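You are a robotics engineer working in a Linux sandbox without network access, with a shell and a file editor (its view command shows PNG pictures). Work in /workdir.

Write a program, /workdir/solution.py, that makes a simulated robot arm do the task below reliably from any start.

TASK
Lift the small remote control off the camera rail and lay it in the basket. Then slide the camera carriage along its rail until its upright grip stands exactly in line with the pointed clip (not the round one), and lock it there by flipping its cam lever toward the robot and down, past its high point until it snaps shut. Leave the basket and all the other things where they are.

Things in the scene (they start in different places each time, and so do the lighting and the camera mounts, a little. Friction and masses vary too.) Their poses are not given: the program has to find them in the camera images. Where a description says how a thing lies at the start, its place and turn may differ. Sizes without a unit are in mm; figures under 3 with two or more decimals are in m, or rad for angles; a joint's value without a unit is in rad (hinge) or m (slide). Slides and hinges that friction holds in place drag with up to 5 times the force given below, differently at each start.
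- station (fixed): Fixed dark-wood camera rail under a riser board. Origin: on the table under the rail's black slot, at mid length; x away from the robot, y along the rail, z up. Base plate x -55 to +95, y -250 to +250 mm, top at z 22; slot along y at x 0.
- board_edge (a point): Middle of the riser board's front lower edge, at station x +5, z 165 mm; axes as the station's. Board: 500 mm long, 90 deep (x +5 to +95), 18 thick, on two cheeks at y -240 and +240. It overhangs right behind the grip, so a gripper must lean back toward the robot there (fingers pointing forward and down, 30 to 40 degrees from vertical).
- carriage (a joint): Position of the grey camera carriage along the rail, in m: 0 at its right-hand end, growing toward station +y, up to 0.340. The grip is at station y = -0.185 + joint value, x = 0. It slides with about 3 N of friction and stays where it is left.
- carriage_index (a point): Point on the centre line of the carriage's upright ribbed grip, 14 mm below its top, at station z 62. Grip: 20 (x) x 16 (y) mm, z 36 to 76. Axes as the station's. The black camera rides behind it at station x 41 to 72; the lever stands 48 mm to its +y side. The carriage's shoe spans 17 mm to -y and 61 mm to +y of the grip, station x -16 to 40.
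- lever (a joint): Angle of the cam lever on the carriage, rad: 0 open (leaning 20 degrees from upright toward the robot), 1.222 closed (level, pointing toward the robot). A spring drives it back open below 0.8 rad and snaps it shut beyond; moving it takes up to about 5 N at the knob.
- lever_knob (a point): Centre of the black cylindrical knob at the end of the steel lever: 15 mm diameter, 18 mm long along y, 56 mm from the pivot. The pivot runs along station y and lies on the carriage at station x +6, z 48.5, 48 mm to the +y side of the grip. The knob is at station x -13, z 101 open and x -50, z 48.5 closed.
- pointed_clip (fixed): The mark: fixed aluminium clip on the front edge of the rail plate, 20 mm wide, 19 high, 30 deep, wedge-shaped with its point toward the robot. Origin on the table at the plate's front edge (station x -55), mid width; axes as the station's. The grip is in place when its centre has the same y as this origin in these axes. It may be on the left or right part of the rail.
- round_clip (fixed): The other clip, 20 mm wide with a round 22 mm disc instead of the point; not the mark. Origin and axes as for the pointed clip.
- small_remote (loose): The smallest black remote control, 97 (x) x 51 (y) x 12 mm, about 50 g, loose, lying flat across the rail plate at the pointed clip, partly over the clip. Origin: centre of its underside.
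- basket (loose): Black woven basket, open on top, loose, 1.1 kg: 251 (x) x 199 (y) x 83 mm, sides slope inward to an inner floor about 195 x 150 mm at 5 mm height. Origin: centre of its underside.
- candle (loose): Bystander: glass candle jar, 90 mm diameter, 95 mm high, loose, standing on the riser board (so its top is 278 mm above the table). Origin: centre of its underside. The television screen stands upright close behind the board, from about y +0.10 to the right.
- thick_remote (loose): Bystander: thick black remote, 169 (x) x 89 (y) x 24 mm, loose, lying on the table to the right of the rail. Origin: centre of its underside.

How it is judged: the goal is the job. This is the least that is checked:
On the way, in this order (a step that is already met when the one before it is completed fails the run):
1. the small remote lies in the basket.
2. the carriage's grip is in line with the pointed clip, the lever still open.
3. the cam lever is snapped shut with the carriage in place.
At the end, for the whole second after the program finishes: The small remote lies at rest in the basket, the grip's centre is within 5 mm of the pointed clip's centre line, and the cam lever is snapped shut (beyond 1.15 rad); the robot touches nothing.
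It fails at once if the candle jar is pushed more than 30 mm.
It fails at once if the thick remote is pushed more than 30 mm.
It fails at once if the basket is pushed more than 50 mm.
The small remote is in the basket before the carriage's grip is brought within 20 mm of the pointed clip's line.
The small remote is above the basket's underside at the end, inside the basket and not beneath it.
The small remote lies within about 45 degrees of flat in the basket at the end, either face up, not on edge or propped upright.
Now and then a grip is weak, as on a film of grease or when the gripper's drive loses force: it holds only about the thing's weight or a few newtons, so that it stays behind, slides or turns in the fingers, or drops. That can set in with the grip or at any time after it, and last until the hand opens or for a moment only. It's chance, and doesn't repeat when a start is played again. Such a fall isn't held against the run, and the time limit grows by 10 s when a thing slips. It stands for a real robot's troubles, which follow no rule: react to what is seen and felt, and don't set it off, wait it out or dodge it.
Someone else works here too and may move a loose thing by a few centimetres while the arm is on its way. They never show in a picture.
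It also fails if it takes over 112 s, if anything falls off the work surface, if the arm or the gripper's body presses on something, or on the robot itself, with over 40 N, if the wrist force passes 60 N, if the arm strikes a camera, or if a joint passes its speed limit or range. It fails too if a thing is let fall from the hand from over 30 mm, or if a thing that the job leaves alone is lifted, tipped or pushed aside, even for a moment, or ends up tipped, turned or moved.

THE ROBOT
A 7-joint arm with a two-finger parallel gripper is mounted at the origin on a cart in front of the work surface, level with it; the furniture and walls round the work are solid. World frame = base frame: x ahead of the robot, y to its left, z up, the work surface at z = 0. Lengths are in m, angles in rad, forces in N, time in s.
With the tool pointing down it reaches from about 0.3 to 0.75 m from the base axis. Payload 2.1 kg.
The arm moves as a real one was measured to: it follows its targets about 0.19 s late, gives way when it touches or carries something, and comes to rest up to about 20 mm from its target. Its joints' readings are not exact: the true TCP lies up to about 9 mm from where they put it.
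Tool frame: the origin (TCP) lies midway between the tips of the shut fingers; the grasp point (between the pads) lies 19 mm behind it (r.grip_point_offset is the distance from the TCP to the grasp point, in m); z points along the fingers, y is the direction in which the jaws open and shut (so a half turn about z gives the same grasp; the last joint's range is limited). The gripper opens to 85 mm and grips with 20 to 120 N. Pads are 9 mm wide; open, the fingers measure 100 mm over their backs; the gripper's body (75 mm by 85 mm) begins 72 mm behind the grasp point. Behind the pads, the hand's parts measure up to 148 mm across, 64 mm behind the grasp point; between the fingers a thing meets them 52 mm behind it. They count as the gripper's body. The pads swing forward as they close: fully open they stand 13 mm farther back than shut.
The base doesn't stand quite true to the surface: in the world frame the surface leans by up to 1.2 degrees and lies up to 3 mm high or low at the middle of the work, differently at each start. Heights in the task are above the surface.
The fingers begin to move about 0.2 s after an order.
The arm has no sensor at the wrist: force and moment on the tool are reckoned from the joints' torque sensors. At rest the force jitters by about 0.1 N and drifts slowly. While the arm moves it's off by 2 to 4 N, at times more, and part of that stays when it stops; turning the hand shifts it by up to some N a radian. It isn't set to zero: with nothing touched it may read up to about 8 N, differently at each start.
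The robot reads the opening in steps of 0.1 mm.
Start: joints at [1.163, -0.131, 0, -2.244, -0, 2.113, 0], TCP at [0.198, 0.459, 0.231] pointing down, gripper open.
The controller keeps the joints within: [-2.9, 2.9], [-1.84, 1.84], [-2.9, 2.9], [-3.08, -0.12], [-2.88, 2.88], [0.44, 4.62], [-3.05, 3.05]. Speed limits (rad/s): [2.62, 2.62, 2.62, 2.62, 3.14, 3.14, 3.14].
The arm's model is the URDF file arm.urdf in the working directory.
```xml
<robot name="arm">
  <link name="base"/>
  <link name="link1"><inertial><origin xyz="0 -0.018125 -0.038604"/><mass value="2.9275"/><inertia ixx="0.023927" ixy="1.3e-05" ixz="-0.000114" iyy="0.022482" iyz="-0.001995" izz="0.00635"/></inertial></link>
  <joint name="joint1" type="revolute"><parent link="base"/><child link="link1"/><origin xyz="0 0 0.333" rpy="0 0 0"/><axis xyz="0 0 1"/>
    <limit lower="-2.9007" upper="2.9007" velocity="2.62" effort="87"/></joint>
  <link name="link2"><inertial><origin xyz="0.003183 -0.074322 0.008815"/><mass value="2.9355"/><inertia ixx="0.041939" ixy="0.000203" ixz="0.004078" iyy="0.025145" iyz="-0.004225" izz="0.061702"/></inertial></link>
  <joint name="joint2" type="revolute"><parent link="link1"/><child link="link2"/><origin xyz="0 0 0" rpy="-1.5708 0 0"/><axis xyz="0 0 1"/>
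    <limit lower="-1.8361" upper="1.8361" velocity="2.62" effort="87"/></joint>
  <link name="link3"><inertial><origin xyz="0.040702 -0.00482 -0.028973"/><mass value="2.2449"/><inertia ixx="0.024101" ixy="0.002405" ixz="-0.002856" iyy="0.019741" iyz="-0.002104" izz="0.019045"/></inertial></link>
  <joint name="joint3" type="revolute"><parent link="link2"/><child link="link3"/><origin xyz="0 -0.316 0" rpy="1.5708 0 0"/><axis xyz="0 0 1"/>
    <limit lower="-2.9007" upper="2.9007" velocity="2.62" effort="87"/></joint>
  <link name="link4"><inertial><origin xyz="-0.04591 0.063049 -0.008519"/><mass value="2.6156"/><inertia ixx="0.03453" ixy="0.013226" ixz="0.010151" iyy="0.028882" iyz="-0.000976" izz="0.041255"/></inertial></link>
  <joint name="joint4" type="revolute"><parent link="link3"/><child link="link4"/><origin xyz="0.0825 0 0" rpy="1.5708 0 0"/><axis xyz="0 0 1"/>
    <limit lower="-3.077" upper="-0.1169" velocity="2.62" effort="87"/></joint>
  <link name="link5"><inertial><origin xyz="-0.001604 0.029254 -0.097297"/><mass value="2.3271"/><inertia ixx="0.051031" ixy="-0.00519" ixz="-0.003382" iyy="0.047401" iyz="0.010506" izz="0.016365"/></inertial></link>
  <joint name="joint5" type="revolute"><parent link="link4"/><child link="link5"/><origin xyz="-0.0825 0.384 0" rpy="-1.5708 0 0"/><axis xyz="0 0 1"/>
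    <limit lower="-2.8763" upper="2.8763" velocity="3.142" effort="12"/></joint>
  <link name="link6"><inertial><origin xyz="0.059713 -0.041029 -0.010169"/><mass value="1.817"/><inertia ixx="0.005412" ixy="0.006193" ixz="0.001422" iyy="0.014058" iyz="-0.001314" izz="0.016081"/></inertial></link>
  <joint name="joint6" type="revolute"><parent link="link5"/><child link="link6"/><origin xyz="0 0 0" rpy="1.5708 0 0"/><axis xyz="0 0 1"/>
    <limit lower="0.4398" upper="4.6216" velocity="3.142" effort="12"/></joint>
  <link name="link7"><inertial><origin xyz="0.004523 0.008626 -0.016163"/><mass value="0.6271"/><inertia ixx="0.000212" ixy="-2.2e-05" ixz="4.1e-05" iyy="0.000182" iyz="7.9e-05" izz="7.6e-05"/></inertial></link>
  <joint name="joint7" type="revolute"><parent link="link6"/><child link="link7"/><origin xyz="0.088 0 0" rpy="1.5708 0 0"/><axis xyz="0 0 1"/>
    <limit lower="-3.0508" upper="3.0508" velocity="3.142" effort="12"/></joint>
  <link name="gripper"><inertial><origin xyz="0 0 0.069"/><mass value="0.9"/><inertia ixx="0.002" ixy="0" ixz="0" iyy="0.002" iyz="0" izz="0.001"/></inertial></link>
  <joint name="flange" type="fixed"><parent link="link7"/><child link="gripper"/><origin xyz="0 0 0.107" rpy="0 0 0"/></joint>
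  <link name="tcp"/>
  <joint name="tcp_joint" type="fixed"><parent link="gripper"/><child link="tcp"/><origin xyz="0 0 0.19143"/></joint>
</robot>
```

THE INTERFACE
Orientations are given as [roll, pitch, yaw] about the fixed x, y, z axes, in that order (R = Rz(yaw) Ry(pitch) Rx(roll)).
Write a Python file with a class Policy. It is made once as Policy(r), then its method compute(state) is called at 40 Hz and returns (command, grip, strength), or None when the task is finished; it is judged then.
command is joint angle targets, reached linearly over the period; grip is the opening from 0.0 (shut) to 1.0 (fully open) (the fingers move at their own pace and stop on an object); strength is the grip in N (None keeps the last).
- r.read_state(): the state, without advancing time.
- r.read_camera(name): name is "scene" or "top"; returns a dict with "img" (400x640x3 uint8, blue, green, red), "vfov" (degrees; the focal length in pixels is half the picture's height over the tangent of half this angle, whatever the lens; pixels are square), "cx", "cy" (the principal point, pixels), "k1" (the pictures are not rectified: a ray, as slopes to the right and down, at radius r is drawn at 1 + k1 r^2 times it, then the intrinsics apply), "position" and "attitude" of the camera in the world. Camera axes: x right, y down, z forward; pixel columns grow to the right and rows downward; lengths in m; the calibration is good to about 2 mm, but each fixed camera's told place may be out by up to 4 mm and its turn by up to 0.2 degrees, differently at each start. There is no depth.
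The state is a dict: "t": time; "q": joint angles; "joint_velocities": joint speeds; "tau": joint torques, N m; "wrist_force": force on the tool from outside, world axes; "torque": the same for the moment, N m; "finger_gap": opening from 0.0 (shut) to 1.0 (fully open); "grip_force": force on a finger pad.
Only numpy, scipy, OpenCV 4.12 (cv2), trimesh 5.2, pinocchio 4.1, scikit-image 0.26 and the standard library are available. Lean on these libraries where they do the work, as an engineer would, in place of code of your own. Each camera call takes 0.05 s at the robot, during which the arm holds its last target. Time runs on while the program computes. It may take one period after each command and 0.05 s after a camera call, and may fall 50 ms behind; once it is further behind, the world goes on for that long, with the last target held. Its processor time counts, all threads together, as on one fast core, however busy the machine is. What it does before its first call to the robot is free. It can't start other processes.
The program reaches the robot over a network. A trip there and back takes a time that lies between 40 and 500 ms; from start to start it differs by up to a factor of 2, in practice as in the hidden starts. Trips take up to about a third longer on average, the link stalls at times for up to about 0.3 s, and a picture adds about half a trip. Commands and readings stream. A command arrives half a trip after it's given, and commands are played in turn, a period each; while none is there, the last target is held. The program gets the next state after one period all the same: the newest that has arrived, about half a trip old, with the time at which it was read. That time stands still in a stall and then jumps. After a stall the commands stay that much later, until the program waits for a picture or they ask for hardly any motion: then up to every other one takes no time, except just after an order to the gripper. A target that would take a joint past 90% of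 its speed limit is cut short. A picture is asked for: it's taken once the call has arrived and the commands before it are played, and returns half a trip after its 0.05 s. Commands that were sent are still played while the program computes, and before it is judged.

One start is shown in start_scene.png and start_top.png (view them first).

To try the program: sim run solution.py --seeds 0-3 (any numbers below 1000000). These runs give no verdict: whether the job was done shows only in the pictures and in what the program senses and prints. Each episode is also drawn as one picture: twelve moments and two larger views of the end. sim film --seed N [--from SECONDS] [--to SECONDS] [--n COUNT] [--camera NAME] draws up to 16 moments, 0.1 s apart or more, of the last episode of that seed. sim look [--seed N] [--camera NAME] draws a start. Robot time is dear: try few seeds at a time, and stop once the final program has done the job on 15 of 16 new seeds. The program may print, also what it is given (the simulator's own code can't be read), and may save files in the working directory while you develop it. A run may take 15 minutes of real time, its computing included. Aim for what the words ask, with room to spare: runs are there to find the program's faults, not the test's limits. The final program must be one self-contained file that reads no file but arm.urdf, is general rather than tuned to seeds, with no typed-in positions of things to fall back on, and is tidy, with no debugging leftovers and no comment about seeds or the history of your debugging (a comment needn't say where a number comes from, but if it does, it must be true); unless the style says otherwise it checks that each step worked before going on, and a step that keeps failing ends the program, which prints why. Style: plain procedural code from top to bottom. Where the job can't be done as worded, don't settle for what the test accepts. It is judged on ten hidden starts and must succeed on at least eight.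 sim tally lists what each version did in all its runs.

View /workdir/start_scene.png

View /workdir/start_top.png

```bash
cd /workdir; ls -la; sim --help; cat arm.urdf | head -5; nproc; python3 -V
```

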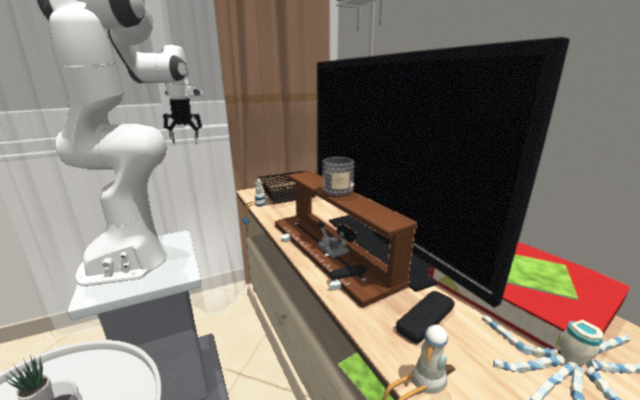

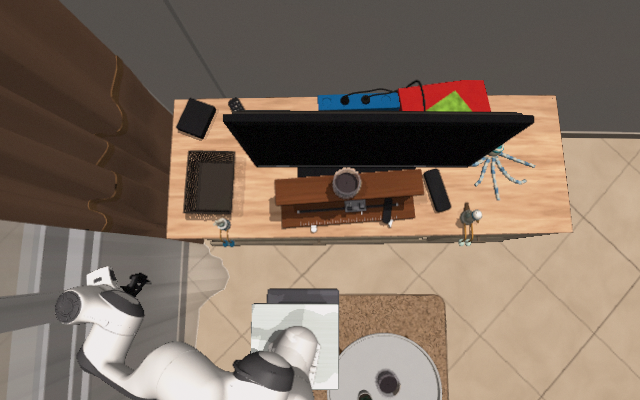

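```text
total 764
drwxr-xr-x  3 agent agent   4096 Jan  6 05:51 .
drwxr-xr-x 23 root  root    4096 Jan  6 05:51 ..
-rw-r--r--  1 agent agent   3549 Jan  1  1970 arm.urdf
drwxr-xr-x  2 agent agent   4096 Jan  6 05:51 pics
-rw-r--r--  1 agent agent 411575 Jan  1  1970 start_scene.png
-rw-r--r--  1 agent agent 350259 Jan  1  1970 start_top.png
usage: sim [-h] {run,look,film,tally} ...

positional arguments:
  {run,look,film,tally}

options:
  -h, --help            show this help message and exit
<robot name="arm">
  <link name="base"/>
  <link name="link1"><inertial><origin xyz="0 -0.018125 -0.038604"/><mass value="2.9275"/><inertia ixx="0.023927" ixy="1.3e-05" ixz="-0.000114" iyy="0.022482" iyz="-0.001995" izz="0.00635"/></inertial></link>
  <joint name="joint1" type="revolute"><parent link="base"/><child link="link1"/><origin xyz="0 0 0.333" rpy="0 0 0"/><axis xyz="0 0 1"/>
    <limit lower="-2.9007" upper="2.9007" velocity="2.62" effort="87"/></joint>
4
Python 3.13.15
```

```bash
cd /workdir; for c in run look film tally; do sim $c --help; done; ls pics; python3 -c "
import cv2
a=cv2.imread('start_top.png');b=cv2.imread('start_scene.png');print(a.shape)
cv2.imwrite('/tmp/a.png',cv2.resize(a[140:260,170:490],None,fx=5,fy=5,interpolation=cv2.INTER_CUBIC))
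cv2.imwrite('/tmp/b.png',cv2.resize(b[150:330,230:460],None,fx=6,fy=6,interpolation=cv2.INTER_CUBIC))"
```

View /tmp/a.png

View /tmp/b.png

```text
usage: sim run [-h] [--seeds SEEDS] [--film] program

positional arguments:
  program

options:
  -h, --help     show this help message and exit
  --seeds SEEDS
  --film
usage: sim look [-h] [--seed SEED] [--camera CAMERA]

options:
  -h, --help       show this help message and exit
  --seed SEED
  --camera CAMERA
usage: sim film [-h] [--seed SEED] [--from START] [--to STOP] [--n N]
                [--camera CAMERA]

options:
  -h, --help       show this help message and exit
  --seed SEED
  --from START
  --to STOP
  --n N
  --camera CAMERA
usage: sim tally [-h] [program]

positional arguments:
  program

options:
  -h, --help  show this help message and exit
(400, 640, 3)
```

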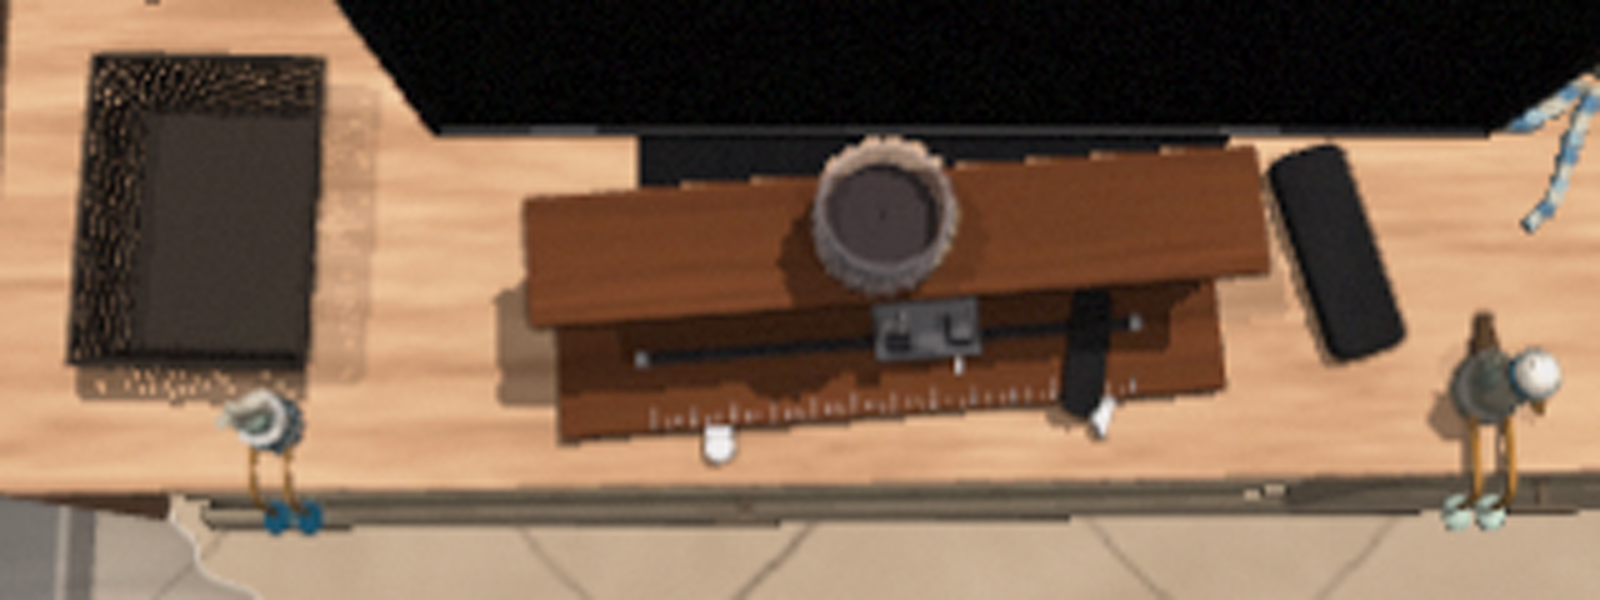

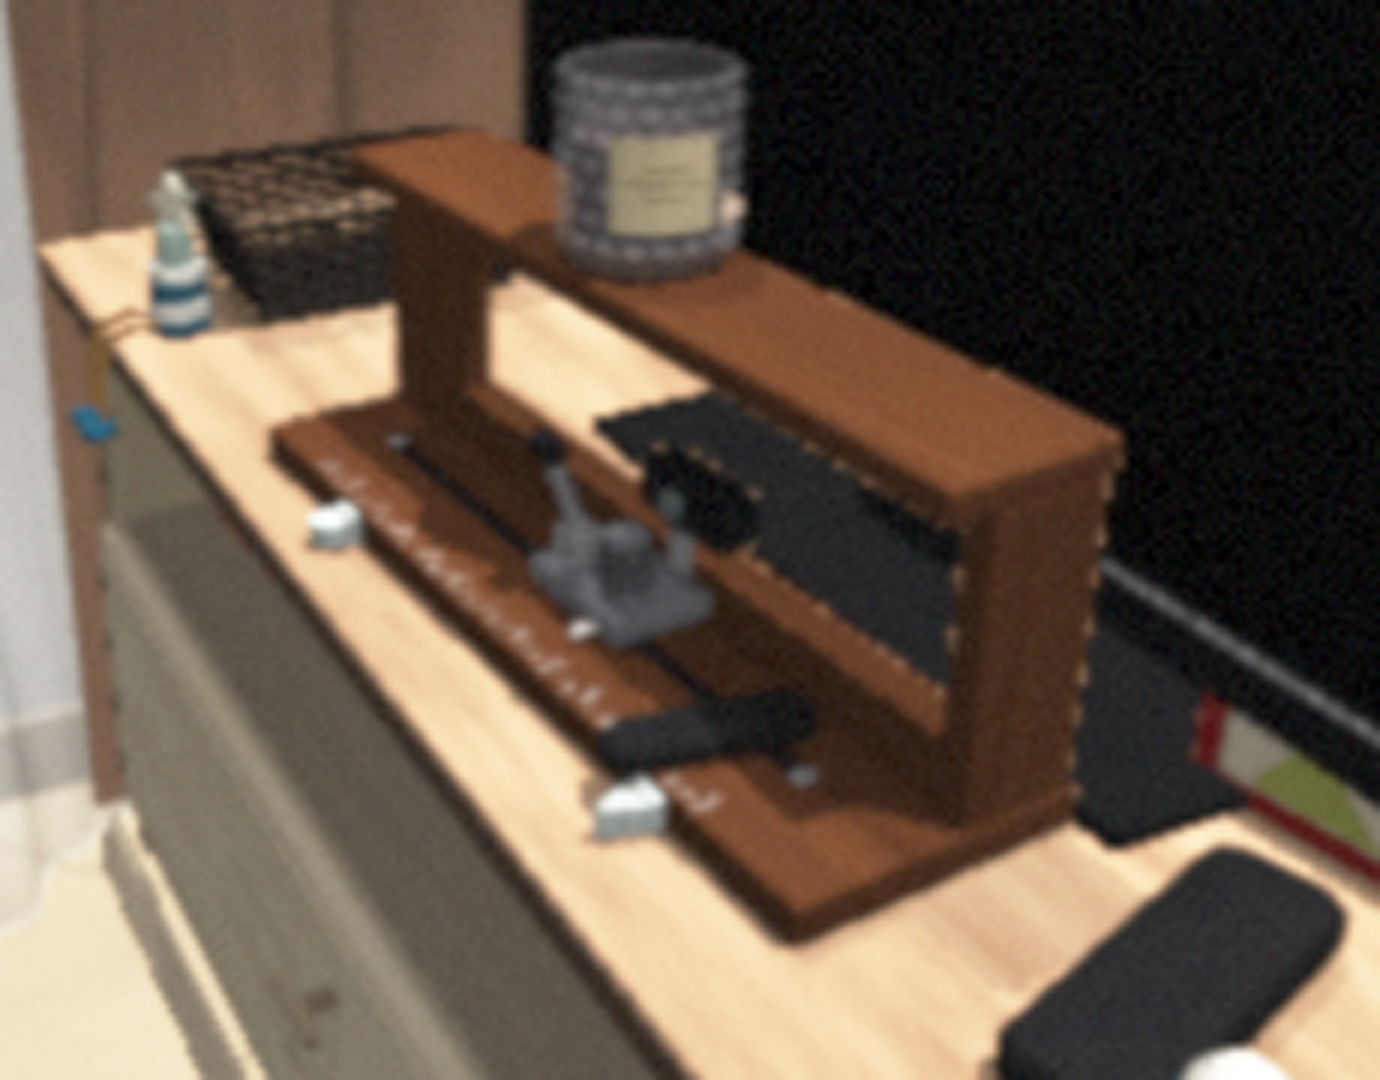

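```bash
cd /workdir; for s in 0 1; do sim look --seed $s; sim look --seed $s --camera top; done; ls -la pics
mkdir -p dev; cat > dev/probe.py <<'E'
import numpy as np, pickle, time
class Policy:
    def __init__(s,r):
        s.r=r; s.n=0
        print([a for a in dir(r) if not a.startswith('_')], r.grip_point_offset)
        st=r.read_state(); print(st)
        d={'scene':[],'top':[]}
        for i in range(4):
            for c in d:
                d[c].append(r.read_camera(c)); print(r.read_state()['t'])
        for c in d: print({k:v for k,v in d[c][0].items() if k!='img'})
        pickle.dump(d,open('dev/cap_%d.pkl'%int(time.time()*1000),'wb'))
    def compute(s,st): return None
E
time sim run dev/probe.py --seeds 0-1; ls dev pics
```

```text
picture: /workdir/pics/look_1.png
picture: /workdir/pics/look_2.png
picture: /workdir/pics/look_3.png
picture: /workdir/pics/look_4.png
total 1464
drwxr-xr-x 2 agent agent   4096 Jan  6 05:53 .
drwxr-xr-x 3 agent agent   4096 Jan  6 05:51 ..
-rw-r--r-- 1 agent agent 391527 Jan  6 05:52 look_1.png
-rw-r--r-- 1 agent agent 341713 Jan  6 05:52 look_2.png
-rw-r--r-- 1 agent agent 401688 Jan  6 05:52 look_3.png
-rw-r--r-- 1 agent agent 347244 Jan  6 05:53 look_4.png
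seed 0: ran (3.29 s)
  peaks (forces smoothed over 0.04 s; joint_speed as a share of its limit): {'wrist_N': 0.04, 'joint_speed': 0.0}
  printed:
    ['IKError', 'grip_point_offset', 'read_camera', 'read_state'] 0.0187
    {'t': 0.0, 'q': array([ 1.16299695e+00, -1.27718484e-01,  5.58822071e-06, -2.24771448e+00,
           -1.45995430e-07,  2.11189852e+00,  5.51969802e-06]), 'joint_velocities': array([-7.22205200e-04, -8.01399462e-06, -5.85591046e-04,  1.93000059e-04,
            3.84707370e-04,  5.71416725e-04, -1.02206814e-04]), 'tau': array([  0.53277634, -29.17853932,   0.35800855,  24.43627959,
             0.94092715,   2.17516803,  -0.10134172]), 'wrist_force': array([ 2.11794066,  2.29203595, -3.7256989 ]), 'torque': array([ 0.28702056, -0.51139988, -0.1532834 ]), 'grip_force': 0.0, 'finger_gap': 0.999519906323185}
    0.1833
    0.4333
    0.6833
    0.9333
    1.175
    1.425
    1.675
    1.925
    {'vfov': 66.4415707686313, 'cx': 315.98803904567694, 'cy': 200.45315991948905, 'k1': -0.03890248015806485, 'position': array([ 0.13676424, -0.90270441,  0.44610853]), 'attitude': array([-1.91993581,  0.03434353, -0.46325943])}
    {'vfov': 55.229791179099735, 'cx': 323.76068905252157, 'cy': 197.0938607535628, 'k1': -0.05018947161793037, 'position': array([ 0.31970118, -0.10422593,  1.42622304]), 'attitude': array([-2.97341532,  0.00867779, -1.56677108])}
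seed 1: ran (4.03 s)
  peaks (forces smoothed over 0.04 s; joint_speed as a share of its limit): {'wrist_N': 0.04, 'joint_speed': 0.0}
  printed:
    ['IKError', 'grip_point_offset', 'read_camera', 'read_state'] 0.0187
    {'t': 0.0, 'q': array([ 1.16300054e+00, -1.27650417e-01,  7.13962298e-07, -2.24768067e+00,
            9.70531850e-07,  2.11192824e+00, -1.38973938e-06]), 'joint_velocities': array([-5.61196969e-04, -2.76556057e-04,  6.45582407e-04,  2.26762913e-04,
            5.22204360e-04,  3.17701960e-05,  5.25101559e-05]), 'tau': array([  0.37797173, -27.44780607,   0.21479382,  25.44095131,
             0.65354637,   3.27806202,  -0.12384381]), 'wrist_force': array([-0.15007327, -3.45321502, -0.99493781]), 'torque': array([-0.15320741,  0.04504668, -0.16924909]), 'grip_force': 0.0, 'finger_gap': 0.999519906323185}
    0.25
    0.575
    0.925
    1.2667
    1.6083
    1.95
    2.2917
    2.6333
    {'vfov': 66.4415707686313, 'cx': 315.98803904567694, 'cy': 200.45315991948905, 'k1': -0.03890248015806485, 'position': array([ 0.15953726, -0.87938581,  0.46362366]), 'attitude': array([-1.94297653,  0.0167946 , -0.4712791 ])}
    {'vfov': 55.229791179099735, 'cx': 323.76068905252157, 'cy': 197.0938607535628, 'k1': -0.05018947161793037, 'position': array([ 0.34500718, -0.09823836,  1.42358368]), 'attitude': array([-3.01426744, -0.00671361, -1.58989484])}
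2 run
dev:
cap_1799214804457.pkl
cap_1799214807322.pkl
probe.py

pics:
look_1.png
look_2.png
look_3.png
look_4.png

real	0m32.135s
user	0m0.096s
sys	0m0.029s
```

```bash
cd /workdir; sed -i 's/range(4)/range(2)/; /print(\[a/d; s/; print(st)//; s/; print(r.read_state()\[.t.\])//' dev/probe.py; sim run dev/probe.py --seeds 2-13 | grep -v peaks | cut -c1-260 | sed 's/.*position/pos/'; cd dev; i=0; for f in $(ls cap_*.pkl); do mv $f s$i.pkl; i=$((i+1)); done
cat > sheet.py <<'E'
import pickle,cv2,numpy as np
T=[];S=[]
for i in range(14):
    d=pickle.load(open(f's{i}.pkl','rb'))
    T.append(cv2.resize(d['top'][0]['img'][120:270,160:490],None,fx=2,fy=2,interpolation=cv2.INTER_CUBIC))
    S.append(cv2.resize(d['scene'][0]['img'][140:340,220:480],None,fx=2,fy=2,interpolation=cv2.INTER_CUBIC))
T.append(T[0]*0)
cv2.imwrite('/tmp/a.png',np.vstack([np.hstack(T[i:i+3]) for i in range(0,15,3)]))
S+= [S[0]*0]*2
cv2.imwrite('/tmp/b.png',np.vstack([np.hstack(S[i:i+4]) for i in range(0,16,4)]))
E
python3 sheet.py
```

View /tmp/a.png

View /tmp/b.png

```text
seed 2: ran (2.44 s)
  printed:
pos': array([ 0.1309794 , -0.90592858,  0.44965512]), 'attitude': array([-1.92919869, -0.00229961, -0.46230659])}
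pos': array([ 0.3008854 , -0.12643429,  1.44557262]), 'attitude': array([-2.97551296,  0.02097234, -1.59953971])}
seed 3: ran (2.54 s)
  printed:
pos': array([ 0.13238273, -0.89101846,  0.45213416]), 'attitude': array([-1.91792635, -0.03964876, -0.43851961])}
pos': array([ 0.29288617, -0.1152012 ,  1.4356202 ]), 'attitude': array([-2.9708122 ,  0.01168116, -1.58307869])}
seed 4: ran (2.78 s)
  printed:
pos': array([ 0.15387021, -0.87525786,  0.48671927]), 'attitude': array([-1.97576509,  0.00488974, -0.46750668])}
pos': array([ 0.33992279, -0.09628776,  1.42322102]), 'attitude': array([-2.98276696, -0.00783564, -1.60200312])}
seed 5: ran (2.58 s)
  printed:
pos': array([ 0.1427195 , -0.87897581,  0.44028659]), 'attitude': array([-1.8943859 ,  0.0220554 , -0.48696772])}
pos': array([ 0.29756844, -0.12561841,  1.44646963]), 'attitude': array([-2.96684198,  0.01631983, -1.58911923])}
seed 6: ran (2.86 s)
  printed:
pos': array([ 0.1607308 , -0.87317447,  0.48280956]), 'attitude': array([-1.94606676,  0.03331215, -0.47049209])}
pos': array([ 0.32635805, -0.12501714,  1.45223204]), 'attitude': array([-2.99602477,  0.00589993, -1.54798412])}
seed 7: ran (2.61 s)
  printed:
pos': array([ 0.1190585 , -0.89987084,  0.43510307]), 'attitude': array([-1.88523222,  0.01326004, -0.49883502])}
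pos': array([ 0.31000519, -0.11281771,  1.4161563 ]), 'attitude': array([-2.9824384 , -0.00873059, -1.58743775])}
seed 8: ran (2.93 s)
  printed:
pos': array([ 0.1239033 , -0.87863377,  0.47750273]), 'attitude': array([-1.93700101, -0.0132856 , -0.4983439 ])}
pos': array([ 0.30595194, -0.09095211,  1.43857987]), 'attitude': array([-2.96916807, -0.01136497, -1.59867708])}
seed 9: ran (2.28 s)
  printed:
pos': array([ 0.14053241, -0.86332756,  0.463594  ]), 'attitude': array([-1.93333596,  0.01225677, -0.47206237])}
pos': array([ 0.31278612, -0.09634063,  1.44560254]), 'attitude': array([-2.97662916,  0.00488168, -1.56002427])}
seed 10: ran (2.28 s)
  printed:
pos': array([ 0.12962163, -0.88178258,  0.45269763]), 'attitude': array([-1.92945625, -0.01209825, -0.48636122])}
pos': array([ 0.32923983, -0.11430048,  1.45480486]), 'attitude': array([-2.99373095, -0.003908  , -1.59933212])}
seed 11: ran (2.81 s)
  printed:
pos': array([ 0.12060515, -0.87138326,  0.47373353]), 'attitude': array([-1.94839947, -0.02794992, -0.46091609])}
pos': array([ 0.28802344, -0.09290736,  1.41298203]), 'attitude': array([-2.94775568, -0.00748807, -1.5613439 ])}
seed 12: ran (2.77 s)
  printed:
pos': array([ 0.14706474, -0.87967006,  0.47333593]), 'attitude': array([-1.95247334, -0.01777316, -0.43519882])}
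pos': array([ 0.28363535, -0.09485594,  1.44798215]), 'attitude': array([-2.95901067, -0.01556675, -1.54603442])}
seed 13: ran (2.42 s)
  printed:
pos': array([ 0.14731551, -0.88370563,  0.45573762]), 'attitude': array([-1.94342897, -0.00495464, -0.45377457])}
pos': array([ 0.33739051, -0.12328549,  1.42783211]), 'attitude': array([-3.00642977,  0.02177991, -1.58962666])}
12 run
```

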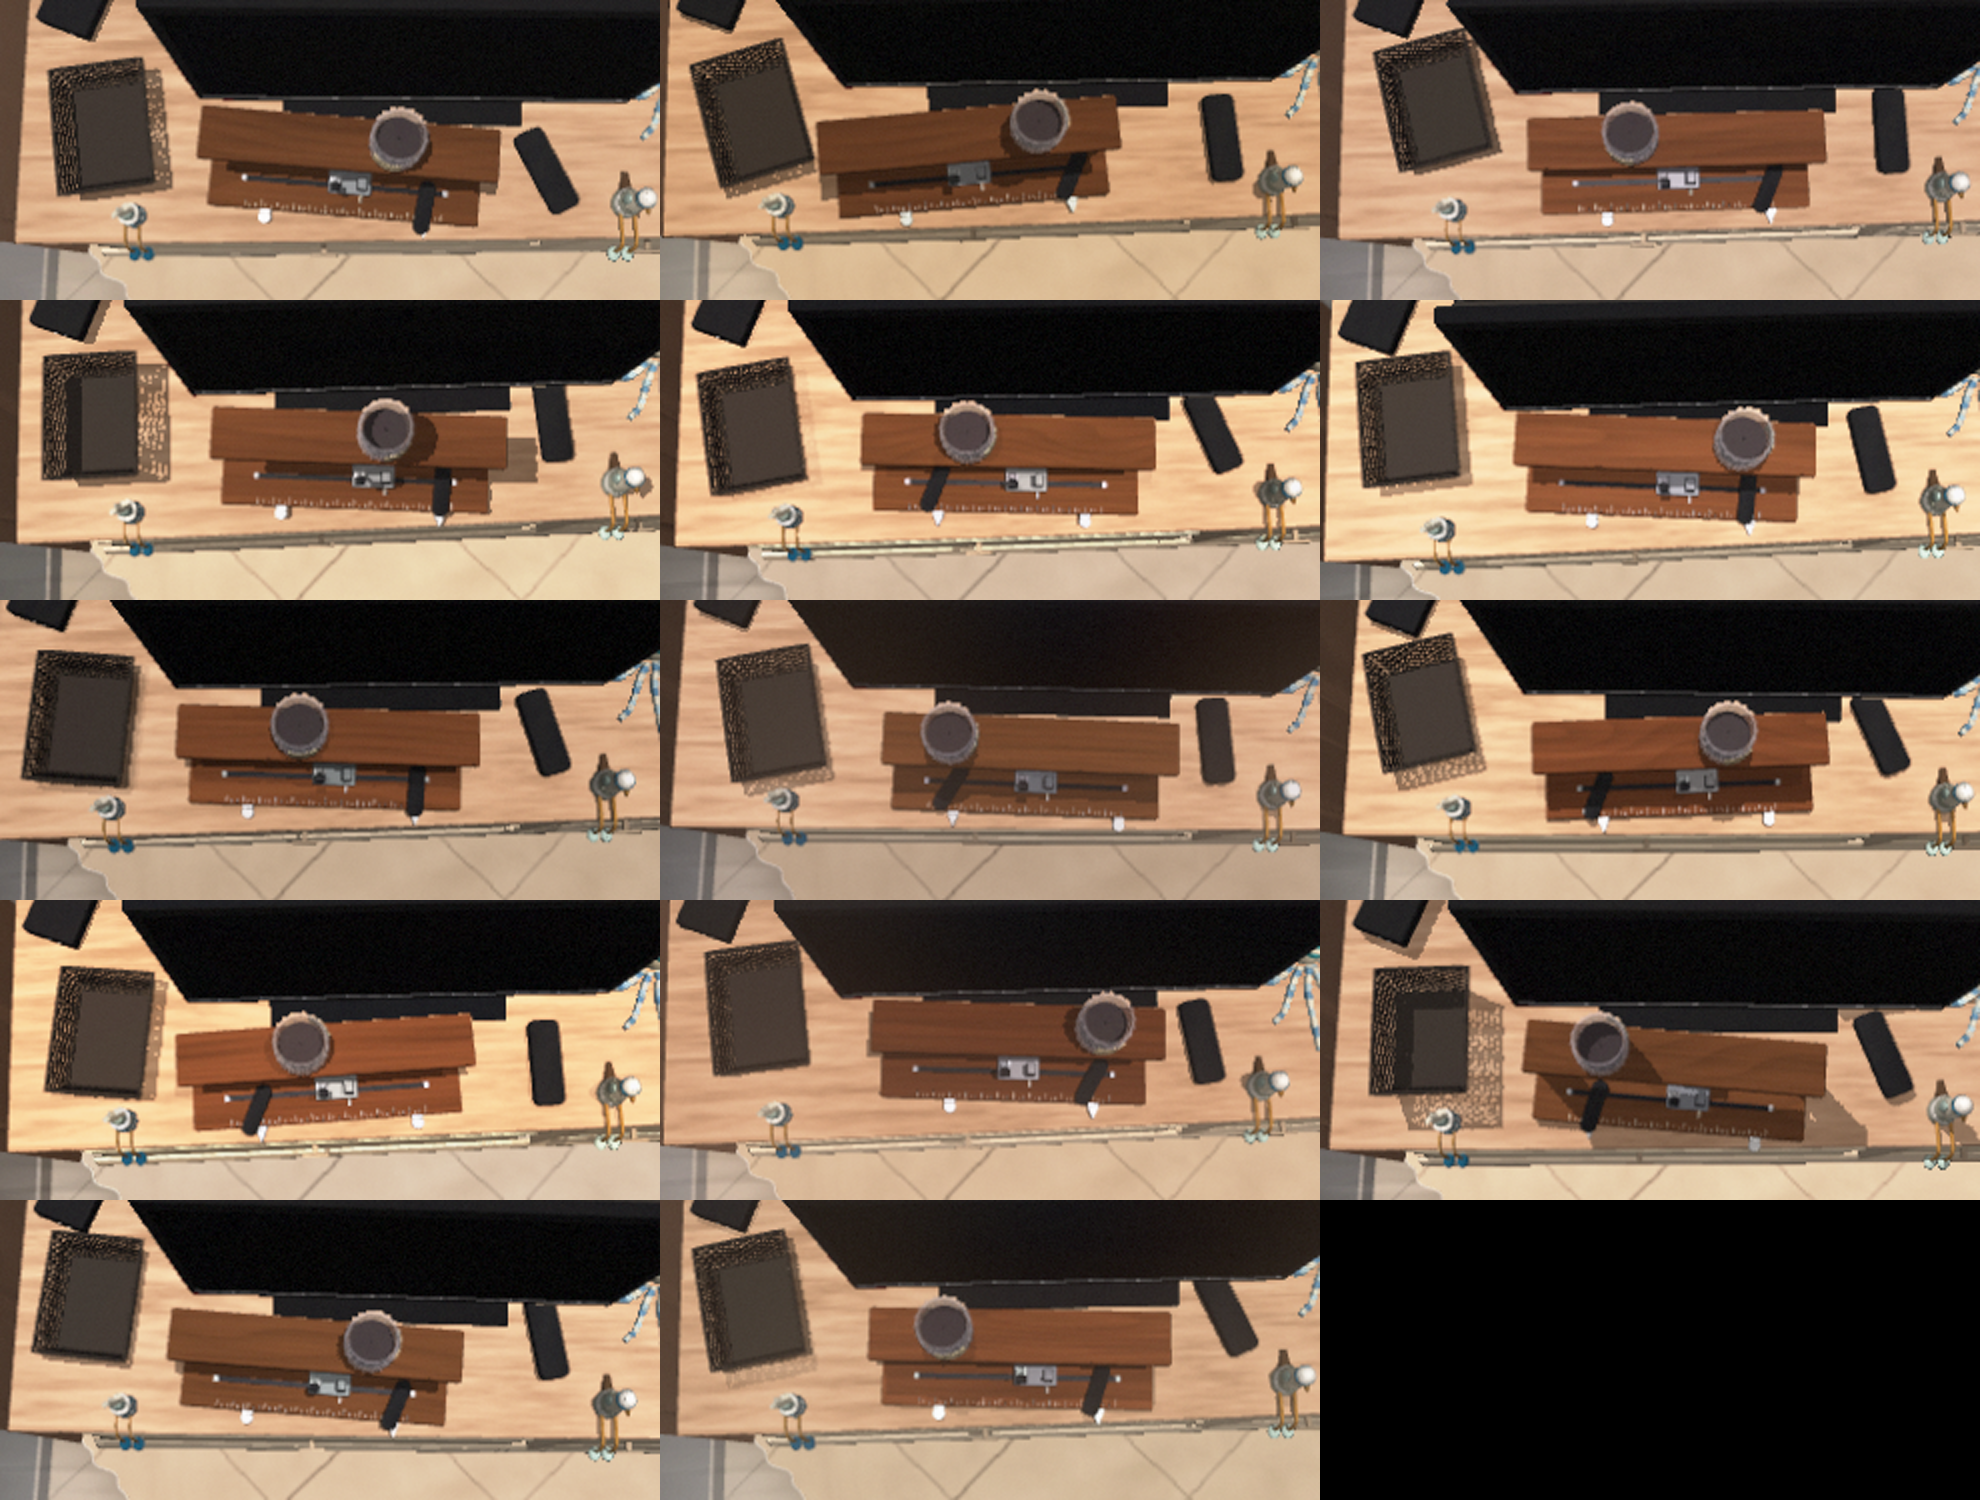

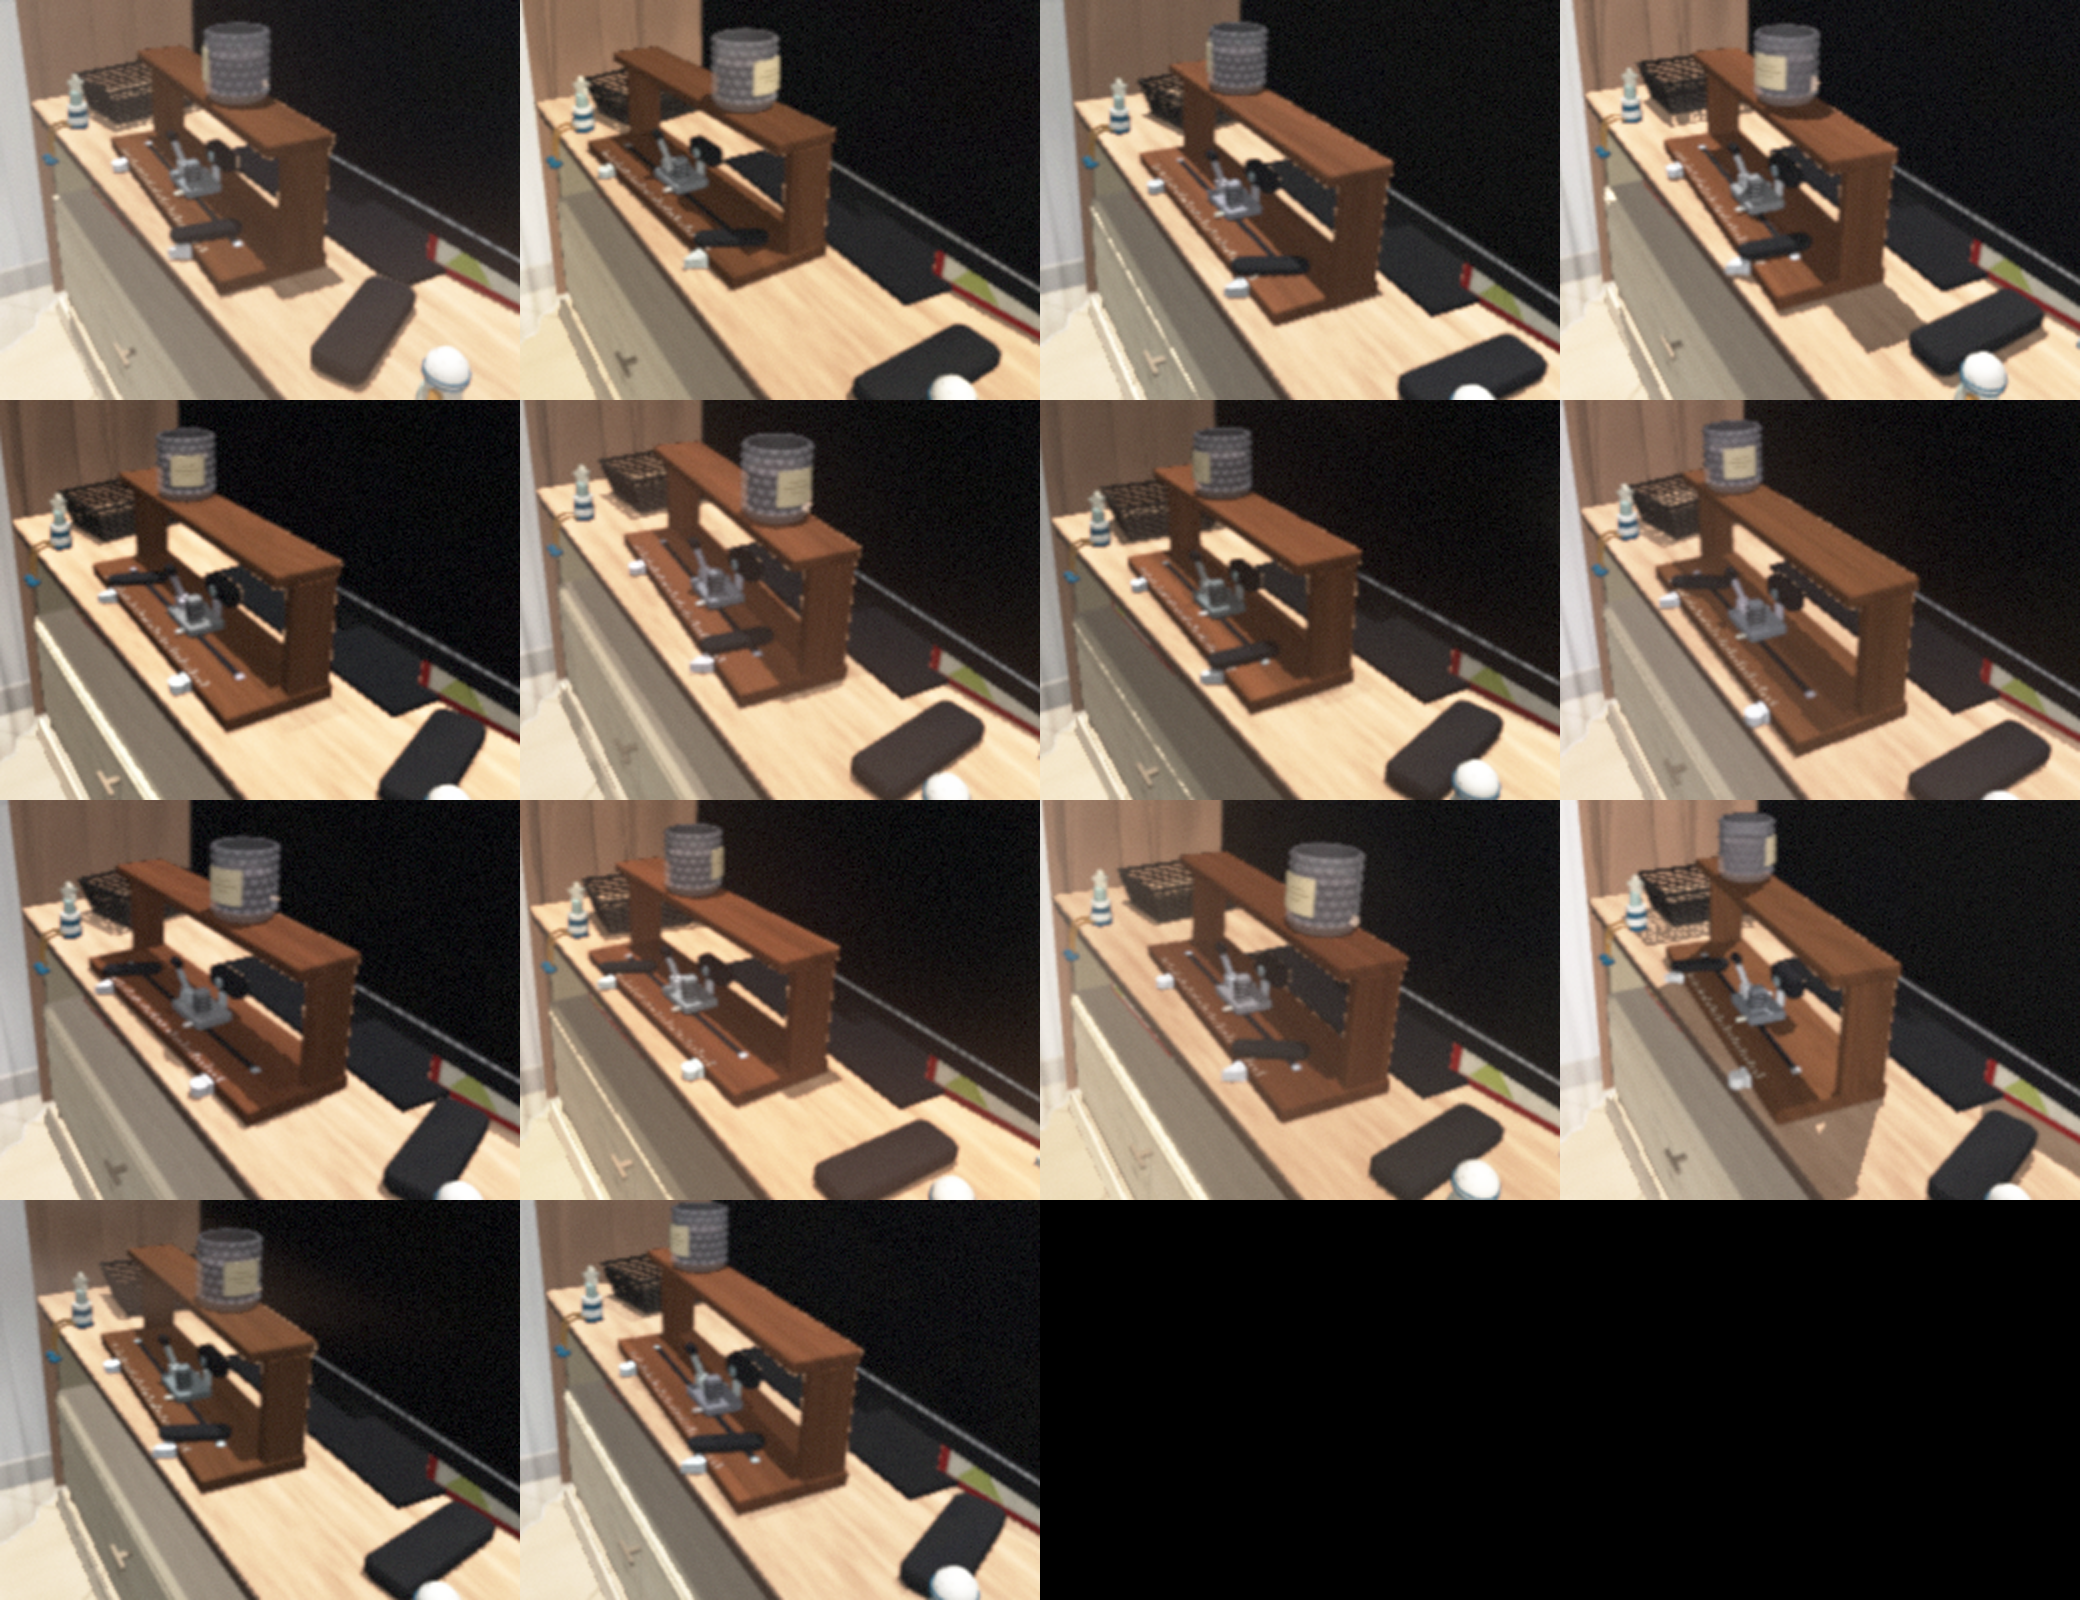

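```bash
cd /workdir/dev; cat > cam.py <<'E'
import numpy as np, cv2, pickle
from scipy.spatial.transform import Rotation as Ro
def load(i):
    d=pickle.load(open(f'/workdir/dev/s{i}.pkl','rb'))
    o={}
    for c in d:
        o[c]=dict(d[c][0]); o[c]['img']=np.mean([x['img'] for x in d[c]],0).astype(np.float32)
    return o
def proj(c,P):
    R=Ro.from_euler('xyz',c['attitude']).as_matrix()
    p=(np.asarray(P)-c['position'])@R
    s=p[...,:2]/p[...,2:]
    s=s*(1+c['k1']*(s*s).sum(-1,keepdims=True))
    f=200/np.tan(np.radians(c['vfov'])/2)
    return s*f+[c['cx'],c['cy']]
E
python3 -c "
from cam import *
A=[]
for i in (0,4,7):
    o=load(i)
    a=cv2.resize(o['scene']['img'][30:160,130:230],None,fx=5,fy=5,interpolation=cv2.INTER_CUBIC)
    b=cv2.resize(o['top']['img'][240:340,55:155],None,fx=5,fy=5,interpolation=cv2.INTER_CUBIC)
    A.append(np.vstack([a,b]))
cv2.imwrite('/tmp/a.png',np.hstack(A))
o=load(4)
X,Y=np.meshgrid(np.arange(.9,.25,-.001),np.arange(.6,-.7,-.001),indexing='ij')
uv=proj(o['top'],np.stack([X,Y,0*X+.02],-1)).astype(np.float32)
im=cv2.remap(o['top']['img'],uv[...,0],uv[...,1],cv2.INTER_CUBIC)
for k in range(0,1300,100): cv2.line(im,(k,0),(k,10),(0,255,0)); cv2.putText(im,'%.1f'%(.6-k/1000),(k,25),0,.4,(0,255,0))
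for k in range(0,650,100): cv2.line(im,(0,k),(10,k),(0,255,0)); cv2.putText(im,'%.1f'%(.9-k/1000),(12,k+4),0,.4,(0,255,0))
cv2.imwrite('/tmp/b.png',im)
"
```

View /tmp/a.png

View /tmp/b.png

```text
[ WARN:0@0.852] global loadsave.cpp:1063 imwrite_ Unsupported depth image for selected encoder is fallbacked to CV_8U.
```

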